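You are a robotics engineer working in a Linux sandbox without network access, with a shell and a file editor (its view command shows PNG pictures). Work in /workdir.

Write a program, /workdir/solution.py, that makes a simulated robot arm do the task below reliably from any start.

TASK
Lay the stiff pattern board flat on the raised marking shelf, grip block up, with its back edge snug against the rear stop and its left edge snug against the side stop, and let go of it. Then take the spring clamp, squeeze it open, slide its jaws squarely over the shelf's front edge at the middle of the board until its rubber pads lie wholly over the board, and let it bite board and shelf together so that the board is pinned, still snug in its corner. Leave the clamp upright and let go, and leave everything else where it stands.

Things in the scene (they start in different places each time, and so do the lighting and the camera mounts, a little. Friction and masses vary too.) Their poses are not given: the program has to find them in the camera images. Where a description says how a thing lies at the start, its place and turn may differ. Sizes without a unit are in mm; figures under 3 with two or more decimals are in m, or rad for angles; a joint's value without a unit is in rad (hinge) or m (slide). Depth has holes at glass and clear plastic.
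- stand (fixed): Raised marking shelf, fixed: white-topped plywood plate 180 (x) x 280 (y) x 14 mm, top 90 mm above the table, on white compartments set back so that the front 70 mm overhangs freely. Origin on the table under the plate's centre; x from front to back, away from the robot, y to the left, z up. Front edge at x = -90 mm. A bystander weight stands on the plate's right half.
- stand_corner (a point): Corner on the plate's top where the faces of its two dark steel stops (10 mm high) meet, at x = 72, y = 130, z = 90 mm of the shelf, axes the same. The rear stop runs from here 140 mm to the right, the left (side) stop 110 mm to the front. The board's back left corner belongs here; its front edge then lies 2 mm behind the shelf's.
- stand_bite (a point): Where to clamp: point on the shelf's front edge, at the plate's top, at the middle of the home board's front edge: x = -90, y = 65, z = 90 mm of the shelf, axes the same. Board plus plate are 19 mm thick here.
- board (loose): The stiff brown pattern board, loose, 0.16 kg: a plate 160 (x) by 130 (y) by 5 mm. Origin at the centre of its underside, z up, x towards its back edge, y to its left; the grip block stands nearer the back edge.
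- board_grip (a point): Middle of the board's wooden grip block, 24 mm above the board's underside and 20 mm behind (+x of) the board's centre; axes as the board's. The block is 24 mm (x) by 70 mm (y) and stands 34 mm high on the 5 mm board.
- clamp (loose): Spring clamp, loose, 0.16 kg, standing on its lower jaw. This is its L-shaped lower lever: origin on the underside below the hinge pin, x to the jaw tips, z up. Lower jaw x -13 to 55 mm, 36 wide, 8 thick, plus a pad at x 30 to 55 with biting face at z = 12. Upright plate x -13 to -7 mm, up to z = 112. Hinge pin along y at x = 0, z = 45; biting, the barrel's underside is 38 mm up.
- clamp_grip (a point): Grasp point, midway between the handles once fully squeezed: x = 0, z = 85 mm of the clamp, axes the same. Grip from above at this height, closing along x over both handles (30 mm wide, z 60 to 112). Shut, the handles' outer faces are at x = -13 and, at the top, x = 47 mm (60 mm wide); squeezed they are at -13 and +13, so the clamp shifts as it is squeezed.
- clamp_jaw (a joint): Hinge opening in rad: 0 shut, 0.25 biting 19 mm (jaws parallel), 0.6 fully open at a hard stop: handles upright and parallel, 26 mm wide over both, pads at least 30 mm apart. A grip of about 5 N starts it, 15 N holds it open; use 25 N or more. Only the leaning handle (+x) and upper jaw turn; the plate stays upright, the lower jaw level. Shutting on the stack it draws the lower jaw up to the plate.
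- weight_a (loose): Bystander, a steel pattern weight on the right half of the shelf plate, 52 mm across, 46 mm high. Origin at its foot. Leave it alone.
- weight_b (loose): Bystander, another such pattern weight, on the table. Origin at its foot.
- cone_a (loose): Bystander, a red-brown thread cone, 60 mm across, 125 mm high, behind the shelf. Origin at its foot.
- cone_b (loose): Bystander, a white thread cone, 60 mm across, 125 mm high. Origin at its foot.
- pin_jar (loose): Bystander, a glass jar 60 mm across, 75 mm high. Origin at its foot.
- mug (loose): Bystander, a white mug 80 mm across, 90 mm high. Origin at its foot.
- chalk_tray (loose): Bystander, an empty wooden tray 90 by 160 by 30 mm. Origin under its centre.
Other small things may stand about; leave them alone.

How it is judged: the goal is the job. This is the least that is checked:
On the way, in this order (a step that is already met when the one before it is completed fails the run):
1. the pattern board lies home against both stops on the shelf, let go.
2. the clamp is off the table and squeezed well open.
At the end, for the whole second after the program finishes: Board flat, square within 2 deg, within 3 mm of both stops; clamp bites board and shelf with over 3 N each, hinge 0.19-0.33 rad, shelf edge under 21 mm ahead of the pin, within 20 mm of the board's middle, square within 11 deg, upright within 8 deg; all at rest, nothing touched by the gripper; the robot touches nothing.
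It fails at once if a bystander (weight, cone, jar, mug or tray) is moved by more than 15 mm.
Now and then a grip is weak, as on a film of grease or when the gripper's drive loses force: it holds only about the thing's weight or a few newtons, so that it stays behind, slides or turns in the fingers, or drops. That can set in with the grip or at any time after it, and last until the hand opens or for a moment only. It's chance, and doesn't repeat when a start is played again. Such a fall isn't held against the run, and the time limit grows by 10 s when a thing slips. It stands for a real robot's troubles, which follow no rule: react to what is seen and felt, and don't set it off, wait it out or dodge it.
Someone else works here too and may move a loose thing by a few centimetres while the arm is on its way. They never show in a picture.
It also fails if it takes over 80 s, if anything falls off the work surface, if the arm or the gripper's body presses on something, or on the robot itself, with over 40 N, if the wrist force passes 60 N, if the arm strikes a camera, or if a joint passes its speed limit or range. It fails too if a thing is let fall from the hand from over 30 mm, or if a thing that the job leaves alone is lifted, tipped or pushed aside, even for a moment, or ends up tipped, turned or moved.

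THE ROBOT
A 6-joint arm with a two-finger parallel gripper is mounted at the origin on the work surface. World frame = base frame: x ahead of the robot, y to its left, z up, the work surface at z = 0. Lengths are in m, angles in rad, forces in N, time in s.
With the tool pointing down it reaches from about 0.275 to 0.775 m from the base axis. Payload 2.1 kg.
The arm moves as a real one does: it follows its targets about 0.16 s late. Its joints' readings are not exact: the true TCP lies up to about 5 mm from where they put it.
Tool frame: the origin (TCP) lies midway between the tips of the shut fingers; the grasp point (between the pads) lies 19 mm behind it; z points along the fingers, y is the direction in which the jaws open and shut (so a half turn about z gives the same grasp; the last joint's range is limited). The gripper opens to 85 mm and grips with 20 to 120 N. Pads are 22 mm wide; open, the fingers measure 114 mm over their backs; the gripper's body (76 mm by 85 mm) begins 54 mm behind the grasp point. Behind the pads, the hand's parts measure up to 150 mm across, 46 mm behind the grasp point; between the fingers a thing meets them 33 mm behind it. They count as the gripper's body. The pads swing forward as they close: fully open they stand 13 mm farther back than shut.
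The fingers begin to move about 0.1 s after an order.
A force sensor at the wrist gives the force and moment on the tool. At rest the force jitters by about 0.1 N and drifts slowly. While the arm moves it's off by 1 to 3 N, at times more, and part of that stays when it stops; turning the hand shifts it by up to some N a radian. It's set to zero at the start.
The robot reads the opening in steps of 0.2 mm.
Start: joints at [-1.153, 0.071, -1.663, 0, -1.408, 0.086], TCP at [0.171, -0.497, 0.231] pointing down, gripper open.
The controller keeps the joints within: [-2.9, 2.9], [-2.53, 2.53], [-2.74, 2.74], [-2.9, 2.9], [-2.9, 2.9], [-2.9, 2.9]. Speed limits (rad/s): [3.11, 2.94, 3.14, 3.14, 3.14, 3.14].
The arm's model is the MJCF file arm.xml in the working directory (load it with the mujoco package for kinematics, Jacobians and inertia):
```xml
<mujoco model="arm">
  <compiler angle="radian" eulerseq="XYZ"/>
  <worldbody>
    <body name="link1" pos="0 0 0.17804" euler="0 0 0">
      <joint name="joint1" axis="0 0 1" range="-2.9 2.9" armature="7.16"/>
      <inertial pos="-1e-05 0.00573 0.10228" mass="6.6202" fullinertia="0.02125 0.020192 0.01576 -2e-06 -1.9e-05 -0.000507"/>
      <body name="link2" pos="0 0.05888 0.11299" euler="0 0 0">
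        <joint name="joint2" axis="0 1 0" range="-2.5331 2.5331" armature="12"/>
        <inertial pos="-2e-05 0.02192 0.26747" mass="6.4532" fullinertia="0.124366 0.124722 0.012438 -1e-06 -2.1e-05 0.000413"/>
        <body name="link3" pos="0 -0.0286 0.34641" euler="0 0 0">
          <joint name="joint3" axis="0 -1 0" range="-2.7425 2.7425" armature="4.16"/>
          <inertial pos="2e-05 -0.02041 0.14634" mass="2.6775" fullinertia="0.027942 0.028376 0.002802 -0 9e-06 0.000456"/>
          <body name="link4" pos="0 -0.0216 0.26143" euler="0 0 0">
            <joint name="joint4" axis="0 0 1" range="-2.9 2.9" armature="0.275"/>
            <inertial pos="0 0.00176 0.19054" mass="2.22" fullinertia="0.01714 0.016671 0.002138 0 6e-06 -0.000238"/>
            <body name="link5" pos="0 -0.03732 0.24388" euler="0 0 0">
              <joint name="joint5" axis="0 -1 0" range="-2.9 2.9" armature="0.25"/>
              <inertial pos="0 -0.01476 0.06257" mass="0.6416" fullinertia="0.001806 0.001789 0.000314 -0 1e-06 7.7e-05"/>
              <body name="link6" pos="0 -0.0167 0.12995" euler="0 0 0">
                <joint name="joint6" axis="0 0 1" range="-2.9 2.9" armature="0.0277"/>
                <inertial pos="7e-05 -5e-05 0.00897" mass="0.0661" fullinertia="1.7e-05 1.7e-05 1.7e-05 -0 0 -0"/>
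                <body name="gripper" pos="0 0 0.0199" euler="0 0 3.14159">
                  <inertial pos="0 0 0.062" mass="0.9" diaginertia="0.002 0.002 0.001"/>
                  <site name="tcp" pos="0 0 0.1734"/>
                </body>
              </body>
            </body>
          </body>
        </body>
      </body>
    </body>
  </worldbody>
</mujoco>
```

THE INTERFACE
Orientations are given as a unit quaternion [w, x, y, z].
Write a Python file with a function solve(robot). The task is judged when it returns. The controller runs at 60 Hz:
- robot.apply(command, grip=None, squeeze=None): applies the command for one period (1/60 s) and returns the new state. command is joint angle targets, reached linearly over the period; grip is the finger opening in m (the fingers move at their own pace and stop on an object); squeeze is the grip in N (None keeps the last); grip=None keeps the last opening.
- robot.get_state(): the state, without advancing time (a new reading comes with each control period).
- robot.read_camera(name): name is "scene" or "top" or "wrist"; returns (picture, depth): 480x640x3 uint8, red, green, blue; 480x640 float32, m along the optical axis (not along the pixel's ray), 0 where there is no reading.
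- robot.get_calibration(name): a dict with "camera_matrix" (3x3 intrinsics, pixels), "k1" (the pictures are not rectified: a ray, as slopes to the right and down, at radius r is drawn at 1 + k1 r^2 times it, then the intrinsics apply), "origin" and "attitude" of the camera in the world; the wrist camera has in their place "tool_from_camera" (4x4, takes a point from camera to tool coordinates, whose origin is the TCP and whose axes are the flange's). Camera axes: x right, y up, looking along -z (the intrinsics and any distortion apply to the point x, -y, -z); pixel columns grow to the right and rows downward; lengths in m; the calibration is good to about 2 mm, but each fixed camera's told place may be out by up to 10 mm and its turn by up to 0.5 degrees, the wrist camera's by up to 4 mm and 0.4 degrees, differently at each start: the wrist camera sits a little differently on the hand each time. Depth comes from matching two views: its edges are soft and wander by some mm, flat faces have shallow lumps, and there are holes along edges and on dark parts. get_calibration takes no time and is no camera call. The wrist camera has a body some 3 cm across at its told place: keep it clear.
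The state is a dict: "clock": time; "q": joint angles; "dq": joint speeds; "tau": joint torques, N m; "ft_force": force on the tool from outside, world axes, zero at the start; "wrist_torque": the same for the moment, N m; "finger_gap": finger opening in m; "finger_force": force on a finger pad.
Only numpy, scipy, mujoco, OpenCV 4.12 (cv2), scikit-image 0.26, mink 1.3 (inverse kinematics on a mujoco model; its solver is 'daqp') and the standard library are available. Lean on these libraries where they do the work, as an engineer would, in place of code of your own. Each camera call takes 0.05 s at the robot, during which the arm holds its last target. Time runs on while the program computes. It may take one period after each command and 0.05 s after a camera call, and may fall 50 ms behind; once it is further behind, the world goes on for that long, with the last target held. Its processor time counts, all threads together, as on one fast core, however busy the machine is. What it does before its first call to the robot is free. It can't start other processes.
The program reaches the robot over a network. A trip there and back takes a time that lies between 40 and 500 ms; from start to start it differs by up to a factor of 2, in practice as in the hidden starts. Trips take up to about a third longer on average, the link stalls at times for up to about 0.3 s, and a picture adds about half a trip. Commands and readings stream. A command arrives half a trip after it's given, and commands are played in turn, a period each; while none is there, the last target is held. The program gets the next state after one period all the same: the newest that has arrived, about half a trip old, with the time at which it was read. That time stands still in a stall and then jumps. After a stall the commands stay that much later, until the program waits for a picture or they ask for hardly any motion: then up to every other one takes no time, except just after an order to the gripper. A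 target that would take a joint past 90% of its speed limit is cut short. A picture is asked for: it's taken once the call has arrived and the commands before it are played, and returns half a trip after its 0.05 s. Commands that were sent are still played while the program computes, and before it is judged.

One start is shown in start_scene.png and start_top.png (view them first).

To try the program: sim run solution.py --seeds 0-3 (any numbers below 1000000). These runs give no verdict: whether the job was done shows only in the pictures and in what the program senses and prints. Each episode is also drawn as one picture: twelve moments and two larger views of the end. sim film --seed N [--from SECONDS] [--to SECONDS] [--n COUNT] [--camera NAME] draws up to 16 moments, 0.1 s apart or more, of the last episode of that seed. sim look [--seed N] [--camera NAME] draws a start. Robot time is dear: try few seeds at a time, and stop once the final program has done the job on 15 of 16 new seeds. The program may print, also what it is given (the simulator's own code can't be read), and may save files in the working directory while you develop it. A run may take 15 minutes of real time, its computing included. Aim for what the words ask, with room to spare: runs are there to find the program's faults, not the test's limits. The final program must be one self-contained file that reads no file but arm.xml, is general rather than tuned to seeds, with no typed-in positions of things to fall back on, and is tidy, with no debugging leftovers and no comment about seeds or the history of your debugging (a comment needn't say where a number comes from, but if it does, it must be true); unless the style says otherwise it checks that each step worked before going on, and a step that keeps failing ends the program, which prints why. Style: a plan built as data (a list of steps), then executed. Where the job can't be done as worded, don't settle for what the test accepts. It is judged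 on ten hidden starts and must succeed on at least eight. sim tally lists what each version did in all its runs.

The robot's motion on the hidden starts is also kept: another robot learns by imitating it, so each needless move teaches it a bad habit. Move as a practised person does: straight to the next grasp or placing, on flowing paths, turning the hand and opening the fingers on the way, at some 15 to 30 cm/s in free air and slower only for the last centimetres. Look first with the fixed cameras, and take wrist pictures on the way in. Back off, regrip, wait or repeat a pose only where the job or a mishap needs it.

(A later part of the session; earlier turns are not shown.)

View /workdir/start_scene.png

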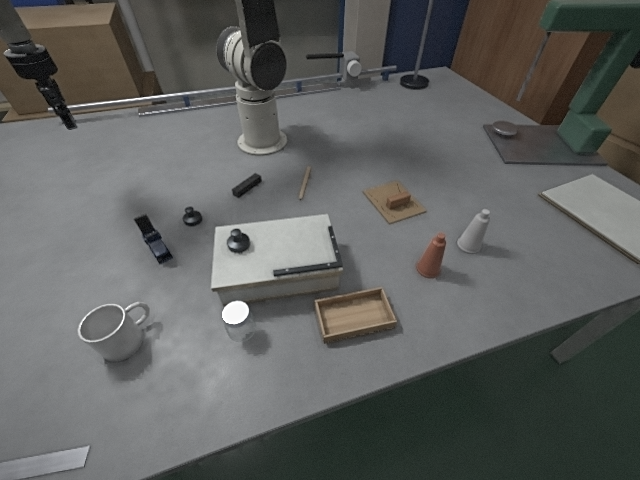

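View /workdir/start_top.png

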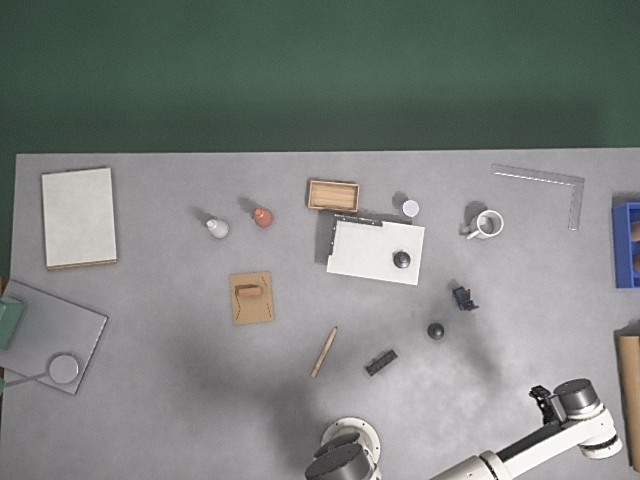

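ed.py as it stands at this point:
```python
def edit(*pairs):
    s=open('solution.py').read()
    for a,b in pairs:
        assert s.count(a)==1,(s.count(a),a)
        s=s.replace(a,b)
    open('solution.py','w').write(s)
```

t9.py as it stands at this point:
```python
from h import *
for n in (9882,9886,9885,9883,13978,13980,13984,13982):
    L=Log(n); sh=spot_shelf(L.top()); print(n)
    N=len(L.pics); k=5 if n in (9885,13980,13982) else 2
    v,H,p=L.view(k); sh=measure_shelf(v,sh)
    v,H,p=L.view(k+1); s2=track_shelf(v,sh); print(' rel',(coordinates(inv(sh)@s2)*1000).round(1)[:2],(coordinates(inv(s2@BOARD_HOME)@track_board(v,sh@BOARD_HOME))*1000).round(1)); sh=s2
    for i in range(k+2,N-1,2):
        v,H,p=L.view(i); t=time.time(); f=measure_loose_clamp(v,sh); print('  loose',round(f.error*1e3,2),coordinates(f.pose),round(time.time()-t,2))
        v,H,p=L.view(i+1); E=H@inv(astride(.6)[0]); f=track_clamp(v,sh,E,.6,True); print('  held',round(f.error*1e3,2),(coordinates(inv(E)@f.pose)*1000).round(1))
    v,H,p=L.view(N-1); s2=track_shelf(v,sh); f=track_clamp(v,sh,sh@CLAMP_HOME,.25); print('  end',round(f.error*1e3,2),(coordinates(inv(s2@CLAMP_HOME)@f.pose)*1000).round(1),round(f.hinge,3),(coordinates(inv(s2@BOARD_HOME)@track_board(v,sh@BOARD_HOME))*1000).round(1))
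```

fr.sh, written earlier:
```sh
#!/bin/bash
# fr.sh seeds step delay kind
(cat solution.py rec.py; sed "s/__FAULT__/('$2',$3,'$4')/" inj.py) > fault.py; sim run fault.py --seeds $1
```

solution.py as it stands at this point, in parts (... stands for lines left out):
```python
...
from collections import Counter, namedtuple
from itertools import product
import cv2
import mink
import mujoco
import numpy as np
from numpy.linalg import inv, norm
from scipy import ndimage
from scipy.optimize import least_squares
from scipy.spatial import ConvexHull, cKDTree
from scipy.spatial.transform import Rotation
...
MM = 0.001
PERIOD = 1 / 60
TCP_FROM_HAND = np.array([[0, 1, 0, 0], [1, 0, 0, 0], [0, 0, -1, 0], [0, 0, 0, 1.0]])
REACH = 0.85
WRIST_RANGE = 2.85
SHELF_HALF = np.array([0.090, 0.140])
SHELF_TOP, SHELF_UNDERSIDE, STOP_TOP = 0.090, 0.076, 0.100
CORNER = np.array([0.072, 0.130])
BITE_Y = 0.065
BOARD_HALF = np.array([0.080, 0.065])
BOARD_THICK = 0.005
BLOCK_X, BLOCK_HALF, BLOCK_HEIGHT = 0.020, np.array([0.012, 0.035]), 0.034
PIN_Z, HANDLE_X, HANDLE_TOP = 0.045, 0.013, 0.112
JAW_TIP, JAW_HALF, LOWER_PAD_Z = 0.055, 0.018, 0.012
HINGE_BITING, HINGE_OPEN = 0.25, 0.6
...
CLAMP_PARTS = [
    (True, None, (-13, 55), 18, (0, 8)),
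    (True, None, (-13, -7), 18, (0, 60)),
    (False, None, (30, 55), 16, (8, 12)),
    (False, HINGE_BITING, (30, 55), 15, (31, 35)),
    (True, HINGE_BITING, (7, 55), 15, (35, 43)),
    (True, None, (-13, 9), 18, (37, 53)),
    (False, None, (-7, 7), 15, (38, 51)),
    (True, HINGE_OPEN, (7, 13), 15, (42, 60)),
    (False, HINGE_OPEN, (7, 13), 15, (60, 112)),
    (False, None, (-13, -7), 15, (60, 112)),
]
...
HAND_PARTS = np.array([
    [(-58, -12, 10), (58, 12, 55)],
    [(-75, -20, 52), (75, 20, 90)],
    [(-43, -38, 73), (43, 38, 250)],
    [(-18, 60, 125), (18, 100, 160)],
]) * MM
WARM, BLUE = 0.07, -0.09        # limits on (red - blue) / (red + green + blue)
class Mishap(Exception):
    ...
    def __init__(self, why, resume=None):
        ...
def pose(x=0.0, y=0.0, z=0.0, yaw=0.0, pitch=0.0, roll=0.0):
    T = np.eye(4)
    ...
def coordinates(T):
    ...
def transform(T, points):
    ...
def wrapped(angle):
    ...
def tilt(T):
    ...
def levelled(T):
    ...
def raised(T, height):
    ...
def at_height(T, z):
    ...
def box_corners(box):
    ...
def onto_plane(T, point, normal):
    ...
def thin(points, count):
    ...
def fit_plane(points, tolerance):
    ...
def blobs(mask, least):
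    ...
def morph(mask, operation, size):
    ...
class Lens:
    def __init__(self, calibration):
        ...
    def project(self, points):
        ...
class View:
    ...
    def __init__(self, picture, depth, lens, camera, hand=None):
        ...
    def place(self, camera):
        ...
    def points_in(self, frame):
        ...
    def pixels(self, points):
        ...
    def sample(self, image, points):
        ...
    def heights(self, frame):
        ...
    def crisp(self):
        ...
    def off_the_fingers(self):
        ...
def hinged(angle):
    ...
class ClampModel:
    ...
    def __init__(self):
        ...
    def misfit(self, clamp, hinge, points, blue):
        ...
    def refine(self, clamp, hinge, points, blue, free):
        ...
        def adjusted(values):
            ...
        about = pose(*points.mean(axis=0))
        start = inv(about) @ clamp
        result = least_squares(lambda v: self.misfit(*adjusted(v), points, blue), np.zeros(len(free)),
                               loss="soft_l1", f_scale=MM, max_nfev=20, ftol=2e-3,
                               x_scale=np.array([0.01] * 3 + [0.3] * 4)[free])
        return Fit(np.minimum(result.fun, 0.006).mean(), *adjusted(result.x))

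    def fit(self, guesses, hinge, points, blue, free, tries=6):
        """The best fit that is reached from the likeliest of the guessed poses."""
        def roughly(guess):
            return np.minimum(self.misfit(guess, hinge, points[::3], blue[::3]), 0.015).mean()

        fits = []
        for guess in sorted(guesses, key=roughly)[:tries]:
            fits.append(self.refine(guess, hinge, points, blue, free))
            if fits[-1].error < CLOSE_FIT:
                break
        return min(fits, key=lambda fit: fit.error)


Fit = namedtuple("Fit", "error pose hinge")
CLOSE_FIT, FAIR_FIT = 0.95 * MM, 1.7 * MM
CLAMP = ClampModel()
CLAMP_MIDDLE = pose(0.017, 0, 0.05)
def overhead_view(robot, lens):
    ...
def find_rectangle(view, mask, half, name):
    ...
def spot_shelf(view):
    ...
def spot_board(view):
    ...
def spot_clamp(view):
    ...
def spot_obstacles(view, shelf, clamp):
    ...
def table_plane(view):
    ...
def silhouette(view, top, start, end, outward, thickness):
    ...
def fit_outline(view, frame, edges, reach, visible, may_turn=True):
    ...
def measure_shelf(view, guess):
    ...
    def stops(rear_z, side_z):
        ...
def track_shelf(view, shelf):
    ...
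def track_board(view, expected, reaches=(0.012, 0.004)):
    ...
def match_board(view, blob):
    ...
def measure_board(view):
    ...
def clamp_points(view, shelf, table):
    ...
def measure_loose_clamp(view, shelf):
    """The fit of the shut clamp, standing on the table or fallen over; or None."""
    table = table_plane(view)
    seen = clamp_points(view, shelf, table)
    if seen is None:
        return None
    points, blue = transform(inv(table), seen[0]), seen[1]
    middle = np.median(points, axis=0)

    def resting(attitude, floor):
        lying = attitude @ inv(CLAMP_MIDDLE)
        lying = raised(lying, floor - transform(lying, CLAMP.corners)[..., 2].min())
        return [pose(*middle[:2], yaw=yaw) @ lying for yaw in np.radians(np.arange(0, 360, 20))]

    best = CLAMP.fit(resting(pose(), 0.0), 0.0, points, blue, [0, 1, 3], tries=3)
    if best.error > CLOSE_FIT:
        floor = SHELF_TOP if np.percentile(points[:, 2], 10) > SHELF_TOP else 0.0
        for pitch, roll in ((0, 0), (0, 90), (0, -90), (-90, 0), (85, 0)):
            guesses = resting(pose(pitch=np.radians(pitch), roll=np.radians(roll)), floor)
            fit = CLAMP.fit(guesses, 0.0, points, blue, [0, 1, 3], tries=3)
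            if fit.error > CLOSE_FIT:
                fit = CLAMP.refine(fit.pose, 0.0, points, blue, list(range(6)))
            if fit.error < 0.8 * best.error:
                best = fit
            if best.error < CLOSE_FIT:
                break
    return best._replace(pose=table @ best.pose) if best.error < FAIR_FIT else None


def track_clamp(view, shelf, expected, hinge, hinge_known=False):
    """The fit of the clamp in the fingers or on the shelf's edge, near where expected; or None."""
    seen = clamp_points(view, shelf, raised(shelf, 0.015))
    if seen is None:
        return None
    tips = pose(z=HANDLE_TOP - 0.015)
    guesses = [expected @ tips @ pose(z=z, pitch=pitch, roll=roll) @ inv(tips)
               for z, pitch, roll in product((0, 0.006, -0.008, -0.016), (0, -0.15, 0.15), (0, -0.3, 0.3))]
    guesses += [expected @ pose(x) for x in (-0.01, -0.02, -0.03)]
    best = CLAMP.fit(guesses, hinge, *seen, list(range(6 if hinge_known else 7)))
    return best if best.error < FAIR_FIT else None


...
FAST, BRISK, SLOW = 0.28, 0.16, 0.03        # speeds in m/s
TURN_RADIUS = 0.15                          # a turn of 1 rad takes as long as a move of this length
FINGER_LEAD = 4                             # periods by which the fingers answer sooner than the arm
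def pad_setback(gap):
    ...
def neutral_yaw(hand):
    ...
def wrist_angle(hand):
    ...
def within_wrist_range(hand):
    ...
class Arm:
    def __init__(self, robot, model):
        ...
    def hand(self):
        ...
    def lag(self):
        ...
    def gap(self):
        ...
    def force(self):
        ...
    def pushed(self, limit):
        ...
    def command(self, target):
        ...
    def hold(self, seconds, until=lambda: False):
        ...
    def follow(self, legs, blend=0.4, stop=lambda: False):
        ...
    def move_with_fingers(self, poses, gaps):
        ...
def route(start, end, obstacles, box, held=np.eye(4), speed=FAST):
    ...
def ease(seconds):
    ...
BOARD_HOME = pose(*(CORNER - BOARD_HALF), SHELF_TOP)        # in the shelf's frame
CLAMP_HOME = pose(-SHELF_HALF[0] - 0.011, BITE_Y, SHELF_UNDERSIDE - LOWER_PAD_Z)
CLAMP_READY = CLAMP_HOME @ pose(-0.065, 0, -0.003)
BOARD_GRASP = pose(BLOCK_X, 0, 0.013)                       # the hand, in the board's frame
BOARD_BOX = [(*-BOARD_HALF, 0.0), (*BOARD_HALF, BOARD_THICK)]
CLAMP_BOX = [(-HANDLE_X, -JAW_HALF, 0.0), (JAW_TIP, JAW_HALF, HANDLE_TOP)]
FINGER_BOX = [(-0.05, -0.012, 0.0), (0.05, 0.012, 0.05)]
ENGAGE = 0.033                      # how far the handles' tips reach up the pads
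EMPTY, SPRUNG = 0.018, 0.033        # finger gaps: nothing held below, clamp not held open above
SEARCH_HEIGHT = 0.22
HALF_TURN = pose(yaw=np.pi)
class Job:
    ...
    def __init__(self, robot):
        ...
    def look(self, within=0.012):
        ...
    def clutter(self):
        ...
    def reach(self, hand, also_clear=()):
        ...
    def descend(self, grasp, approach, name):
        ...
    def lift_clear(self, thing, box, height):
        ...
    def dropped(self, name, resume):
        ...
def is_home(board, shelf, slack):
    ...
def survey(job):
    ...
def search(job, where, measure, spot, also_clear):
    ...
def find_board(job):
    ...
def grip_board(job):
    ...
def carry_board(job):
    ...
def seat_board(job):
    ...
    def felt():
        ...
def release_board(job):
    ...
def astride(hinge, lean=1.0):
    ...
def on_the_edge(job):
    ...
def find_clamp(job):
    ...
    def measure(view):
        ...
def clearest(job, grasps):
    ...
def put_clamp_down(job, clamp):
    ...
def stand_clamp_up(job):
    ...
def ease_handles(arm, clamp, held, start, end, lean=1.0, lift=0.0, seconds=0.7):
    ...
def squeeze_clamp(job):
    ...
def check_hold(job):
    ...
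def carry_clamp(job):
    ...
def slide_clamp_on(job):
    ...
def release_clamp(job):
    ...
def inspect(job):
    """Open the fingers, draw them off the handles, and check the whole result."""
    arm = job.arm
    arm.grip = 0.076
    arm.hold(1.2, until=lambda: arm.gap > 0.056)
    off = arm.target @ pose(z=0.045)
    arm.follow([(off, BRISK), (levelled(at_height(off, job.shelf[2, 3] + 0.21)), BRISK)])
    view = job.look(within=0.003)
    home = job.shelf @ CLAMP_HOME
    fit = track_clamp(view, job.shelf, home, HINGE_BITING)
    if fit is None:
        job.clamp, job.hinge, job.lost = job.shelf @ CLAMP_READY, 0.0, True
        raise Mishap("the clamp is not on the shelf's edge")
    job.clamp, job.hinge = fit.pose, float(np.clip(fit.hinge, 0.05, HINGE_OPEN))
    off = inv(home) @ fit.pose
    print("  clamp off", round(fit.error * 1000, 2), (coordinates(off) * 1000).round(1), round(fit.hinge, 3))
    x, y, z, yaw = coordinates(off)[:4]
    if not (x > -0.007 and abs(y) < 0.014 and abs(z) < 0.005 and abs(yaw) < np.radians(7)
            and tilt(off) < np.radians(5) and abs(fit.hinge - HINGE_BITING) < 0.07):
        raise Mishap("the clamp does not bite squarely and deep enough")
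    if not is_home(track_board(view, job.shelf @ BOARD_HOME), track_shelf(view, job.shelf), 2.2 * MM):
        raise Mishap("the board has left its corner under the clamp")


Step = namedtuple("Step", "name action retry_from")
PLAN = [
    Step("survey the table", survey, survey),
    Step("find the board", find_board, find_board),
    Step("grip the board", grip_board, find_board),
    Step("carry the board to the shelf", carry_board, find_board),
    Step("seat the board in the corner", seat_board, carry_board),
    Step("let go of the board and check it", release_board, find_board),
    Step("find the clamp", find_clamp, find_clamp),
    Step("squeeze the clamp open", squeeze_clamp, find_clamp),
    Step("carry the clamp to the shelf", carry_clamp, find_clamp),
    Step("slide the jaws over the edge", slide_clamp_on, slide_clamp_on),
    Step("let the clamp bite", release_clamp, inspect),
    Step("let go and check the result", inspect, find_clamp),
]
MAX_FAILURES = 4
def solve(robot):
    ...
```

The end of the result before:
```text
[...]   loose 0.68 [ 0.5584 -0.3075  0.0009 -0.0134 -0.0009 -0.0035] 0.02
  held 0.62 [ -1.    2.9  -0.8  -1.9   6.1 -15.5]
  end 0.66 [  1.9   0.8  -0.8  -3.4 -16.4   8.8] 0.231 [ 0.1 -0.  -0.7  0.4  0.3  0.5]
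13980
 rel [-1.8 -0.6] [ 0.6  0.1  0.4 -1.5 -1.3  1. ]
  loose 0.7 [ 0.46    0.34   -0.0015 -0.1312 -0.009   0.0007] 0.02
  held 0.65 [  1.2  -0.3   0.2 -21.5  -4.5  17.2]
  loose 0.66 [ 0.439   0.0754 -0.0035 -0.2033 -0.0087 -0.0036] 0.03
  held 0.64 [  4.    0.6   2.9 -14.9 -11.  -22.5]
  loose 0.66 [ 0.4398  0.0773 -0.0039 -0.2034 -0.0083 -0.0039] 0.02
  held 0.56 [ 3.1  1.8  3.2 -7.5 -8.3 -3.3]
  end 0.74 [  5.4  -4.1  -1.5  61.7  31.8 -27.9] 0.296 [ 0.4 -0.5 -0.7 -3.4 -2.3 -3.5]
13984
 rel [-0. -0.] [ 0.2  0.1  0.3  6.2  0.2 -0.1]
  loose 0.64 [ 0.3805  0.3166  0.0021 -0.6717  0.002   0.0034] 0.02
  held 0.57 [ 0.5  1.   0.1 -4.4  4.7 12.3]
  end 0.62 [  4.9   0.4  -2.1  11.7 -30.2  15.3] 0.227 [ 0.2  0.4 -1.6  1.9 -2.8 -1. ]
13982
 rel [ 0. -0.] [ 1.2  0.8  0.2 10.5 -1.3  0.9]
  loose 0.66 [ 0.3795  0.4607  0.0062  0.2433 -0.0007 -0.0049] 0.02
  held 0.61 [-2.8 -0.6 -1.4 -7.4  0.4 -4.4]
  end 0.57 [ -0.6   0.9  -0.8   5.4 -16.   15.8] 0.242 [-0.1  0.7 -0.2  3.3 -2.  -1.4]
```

```bash
cd /workdir; python - <<'E'
from ed import edit
edit(("free, tries=6):","free, tries, enough):"),("fits[-1].error < CLOSE_FIT:","fits[-1].error < enough:"),
("best = CLAMP.fit(resting(pose(), 0.0), 0.0, points, blue, [0, 1, 3], tries=3)","best = CLAMP.fit(resting(pose(), 0.0), 0.0, points, blue, [0, 1, 3], 3, CLOSE_FIT)"),
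("fit = CLAMP.fit(guesses, 0.0, points, blue, [0, 1, 3], tries=3)","fit = CLAMP.fit(guesses, 0.0, points, blue, [0, 1, 3], 3, CLOSE_FIT)"),
("list(range(6 if hinge_known else 7)))","list(range(6 if hinge_known else 7)), 6, 0.7 * MM)"),
("""tilt(off) < np.radians(5) and abs(fit.hinge - HINGE_BITING) < 0.07""","""tilt(off) < np.radians(6) and abs(fit.hinge - HINGE_BITING) < 0.09"""))
E
OMP_NUM_THREADS=1 python t9.py | grep end; ./fr.sh 12,16,17 carry_clamp 1.0 drop;  ./fr.sh 13,18 carry_board 1.25 drop
```

```text
  end 0.62 [  3.   -0.8  -1.3  -0.7 -12.6   7.6] 0.233 [-0.5 -0.  -1.2  3.7  0.6  1. ]
  end 0.65 [  4.2   0.   -1.2   8.3 -17.7   3.2] 0.229 [ 0.5  0.4 -1.1 -0.2  0.6  1.7]
  end 0.65 [  2.6   1.9  -0.5 -16.5 -22.4  13.5] 0.229 [ 0.6 -0.1  0.1  0.6 -2.8  0.3]
  end 0.87 [  3.4   2.6  -1.8 -17.5 -11.   35. ] 0.241 [ 0.3 -0.2 -1.3 -0.2 -0.1  1. ]
  end 0.66 [  1.9   0.8  -0.8  -3.4 -16.4   8.8] 0.231 [ 0.1 -0.  -0.7  0.4  0.3  0.5]
  end 0.74 [  5.4  -4.1  -1.5  61.7  31.8 -27.9] 0.296 [ 0.4 -0.5 -0.7 -3.4 -2.3 -3.5]
  end 0.62 [  4.9   0.4  -2.1  11.7 -30.2  15.3] 0.227 [ 0.2  0.4 -1.6  1.9 -2.8 -1. ]
  end 0.57 [ -0.6   0.9  -0.8   5.4 -16.   15.8] 0.242 [-0.1  0.7 -0.2  3.3 -2.  -1.4]
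seed 12: ran (31.55 s, 0.26 s of it while the program computed)
  peaks (forces smoothed over 0.04 s; joint_speed as a share of its limit): {'wrist_N': 10.49, 'joint_speed': 0.26}
  printed:
      held [18.8  1.9 15.9  3.8 -1.6 -1.2]
      press [0.0022 0.001 ] [-1.7 -4.4  0.2]
      board off [ 1.9  1.5  0.  21.  -0.9 -1.1]
      clamp 0.64 [ 0.42  -0.456  0.007  0.18   0.001 -0.006] 0.0
      grasp costs [0 0 0 0 0 0]
    19.3 s, carry the clamp to the shelf: the grip does not hold the clamp open
      clamp 0.72 [ 0.483 -0.177  0.006  0.054  0.001 -0.001] 0.0
      grasp costs [0 0 0 0 0 0]
      in hand 0.6 [ 1.   1.6 -0.9  2.2 -6.3 21.5] 0.6
      board off [ 1.6  2.6  0.6 12.5 -3.1  2.4]
      clamp off 0.68 [  2.2   0.5  -0.1 -18.6 -10.1   9.3] 0.229
      board off [-0.9  1.8 -0.1  7.3  0.3 -0.7]
    30.1 s: the board is pinned in its corner.
    saved data/r19419.pkl
seed 16: stopped at 21.54 s: the force at the wrist passed 60 N (21.54 s, 0.17 s of it while the program computed)
  peaks (forces smoothed over 0.04 s; joint_speed as a share of its limit): {'wrist_N': 63.28, 'joint_speed': 0.39}; upsets: ['board was moved 20 mm at 3.5 s']
  printed:
      held [19.7  1.5 15.3  2.4  1.7  0.9]
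      press [0.001 0.001] [-4.  -1.2  1.2]
      board off [ 0.2  0.8 -0.2  4.5 -0.3  0.9]
      clamp 0.62 [ 0.534 -0.434  0.005  0.097 -0.005 -0.006] 0.0
      grasp costs [0 0 0 0 0 0]
    18.6 s, carry the clamp to the shelf: the grip does not hold the clamp open
      clamp 0.73 [ 0.514 -0.192  0.009  0.912 -0.01  -0.307] 0.0
      grasp costs [232 121 112 232 121 112]
    Traceback (most recent call last):
      File "/workdir/fault.py", line 1233, in solve
        try: _solve(r)
             ~~~~~~^^^
      File "/workdir/fault.py", line 1269, in _trace
        _plain(Inj(robot))
        ~~~~~~^^^^^^^^^^^^
      File "/workdir/fault.py", line 1209, in solve
        step.action(job)
        ~~~~~~~~~~~^^^^^
      File "/workdir/fault.py", line 1067, in squeeze_clamp
        job.descend(grasp, 0.06, "clamp")
        ~~~~~~~~~~~^^^^^^^^^^^^^^^^^^^^^^
      File "/workdir/fault.py", line 786, in descend
        if not arm.follow(legs, 0.3, stop=arm.pushed(10)):
               ~~~~~~~~~~^^^^^^^^^^^^^^^^^^^^^^^^^^^^^^^^
      File "/workdir/fault.py", line 681, in follow
        self.command(pose(*values))
        ~~~~~~~~~~~~^^^^^^^^^^^^^^^
      File "/workdir/fault.py", line 1267, in cmd
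        _now[0]=f.f_code.co_name; orig(self,t)
                                  ~~~~^^^^^^^^
      File "/workdir/fault.py", line 658, in command
        self.state = self.robot.apply(self.goal.q, self.grip, self.squeeze)
                     ~~~~~~~~~~~~~~~~^^^^^^^^^^^^^^^^^^^^^^^^^^^^^^^^^^^^^^
      File "/workdir/fault.py", line 1256, in apply
        return s.r.apply(q,g,sq)
               ~~~~~~~~~^^^^^^^^
      File "/workdir/fault.py", line 1227, in apply
        st=s.r.apply(q,g,sq); s.log.append((np.array(q),g,sq,st)); return st
    Over: ended
    
    saved data/r19423.pkl
seed 17: ran (2.17 s)
  peaks (forces smoothed over 0.04 s; joint_speed as a share of its limit): {'wrist_N': 0.02, 'joint_speed': 0.0}
  printed:
    0.0 s, survey the table: the top camera does not show the clamp
    0.0 s, survey the table: the top camera does not show the clamp
    0.0 s, survey the table: the top camera does not show the clamp
    0.0 s, survey the table: the top camera does not show the clamp
    Giving up: 'survey the table' failed 4 times.
    saved data/r19422.pkl
seed 12 drawn, picture: /workdir/pics/film_24_12.png
seed 16 drawn, picture: /workdir/pics/film_24_16.png
3 run
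seed 13: ran (25.18 s, 0.43 s of it while the program computed)
  peaks (forces smoothed over 0.04 s; joint_speed as a share of its limit): {'wrist_N': 12.65, 'joint_speed': 0.28}; upsets: ['board was moved 32 mm at 3.5 s']
  printed:
      held [  15.5  -39.    25.  -174.9   22.3   21.2]
      press [0.001 0.001] [-2.5 -2.3  0.2]
      board off [ 0.8 -0.1 -0.1 -0.9 -0.6 -0.4]
      clamp 0.7 [ 0.332 -0.367  0.004  0.088 -0.005 -0.   ] 0.0
      grasp costs [0 0 0 0 0 0]
      in hand 0.62 [  1.1   2.7  -0.6 -12.8   7.8  17.8] 0.6
      board off [ 2.2  1.5  1.4 -1.  -2.5  1.8]
      clamp off 0.66 [  4.4   1.6  -0.8 -19.9 -11.7  15.2] 0.236
      board off [ 0.9  0.  -0.6 -3.7  1.  -0.7]
    23.7 s: the board is pinned in its corner.
    saved data/r21415.pkl
seed 18: ran (25.02 s, 0.37 s of it while the program computed)
  peaks (forces smoothed over 0.04 s; joint_speed as a share of its limit): {'wrist_N': 15.61, 'joint_speed': 0.46}; upsets: ['board was moved 35 mm at 1.5 s']
  printed:
    4.9 s, carry the board to the shelf: the board slipped out of the fingers
      held [18.7 -0.  14.4  1.9  1.7  2.9]
      press [0.001 0.001] [-2.8 -6.3  2.4]
      board off [ 0.   0.   0.   4.8  0.1 -0.2]
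      clamp 0.66 [ 0.544  0.378  0.006  0.283 -0.005 -0.   ] 0.0
      grasp costs [0 0 0 0 0 0]
      in hand 0.62 [  0.    1.8  -2.7 -14.8  -1.2  24.6] 0.6
      board off [0.3 0.2 0.5 5.8 0.5 1.1]
      clamp off 0.68 [  2.7  -2.7  -0.8   0.4 -24.1 -18.9] 0.218
      board off [ 0.2  0.1 -0.9 -0.4 -0.6 -0.2]
    23.6 s: the board is pinned in its corner.
    saved data/r21413.pkl
seed 13 drawn, picture: /workdir/pics/film_26_13.png
seed 18 drawn, picture: /workdir/pics/film_26_18.png
2 run
```

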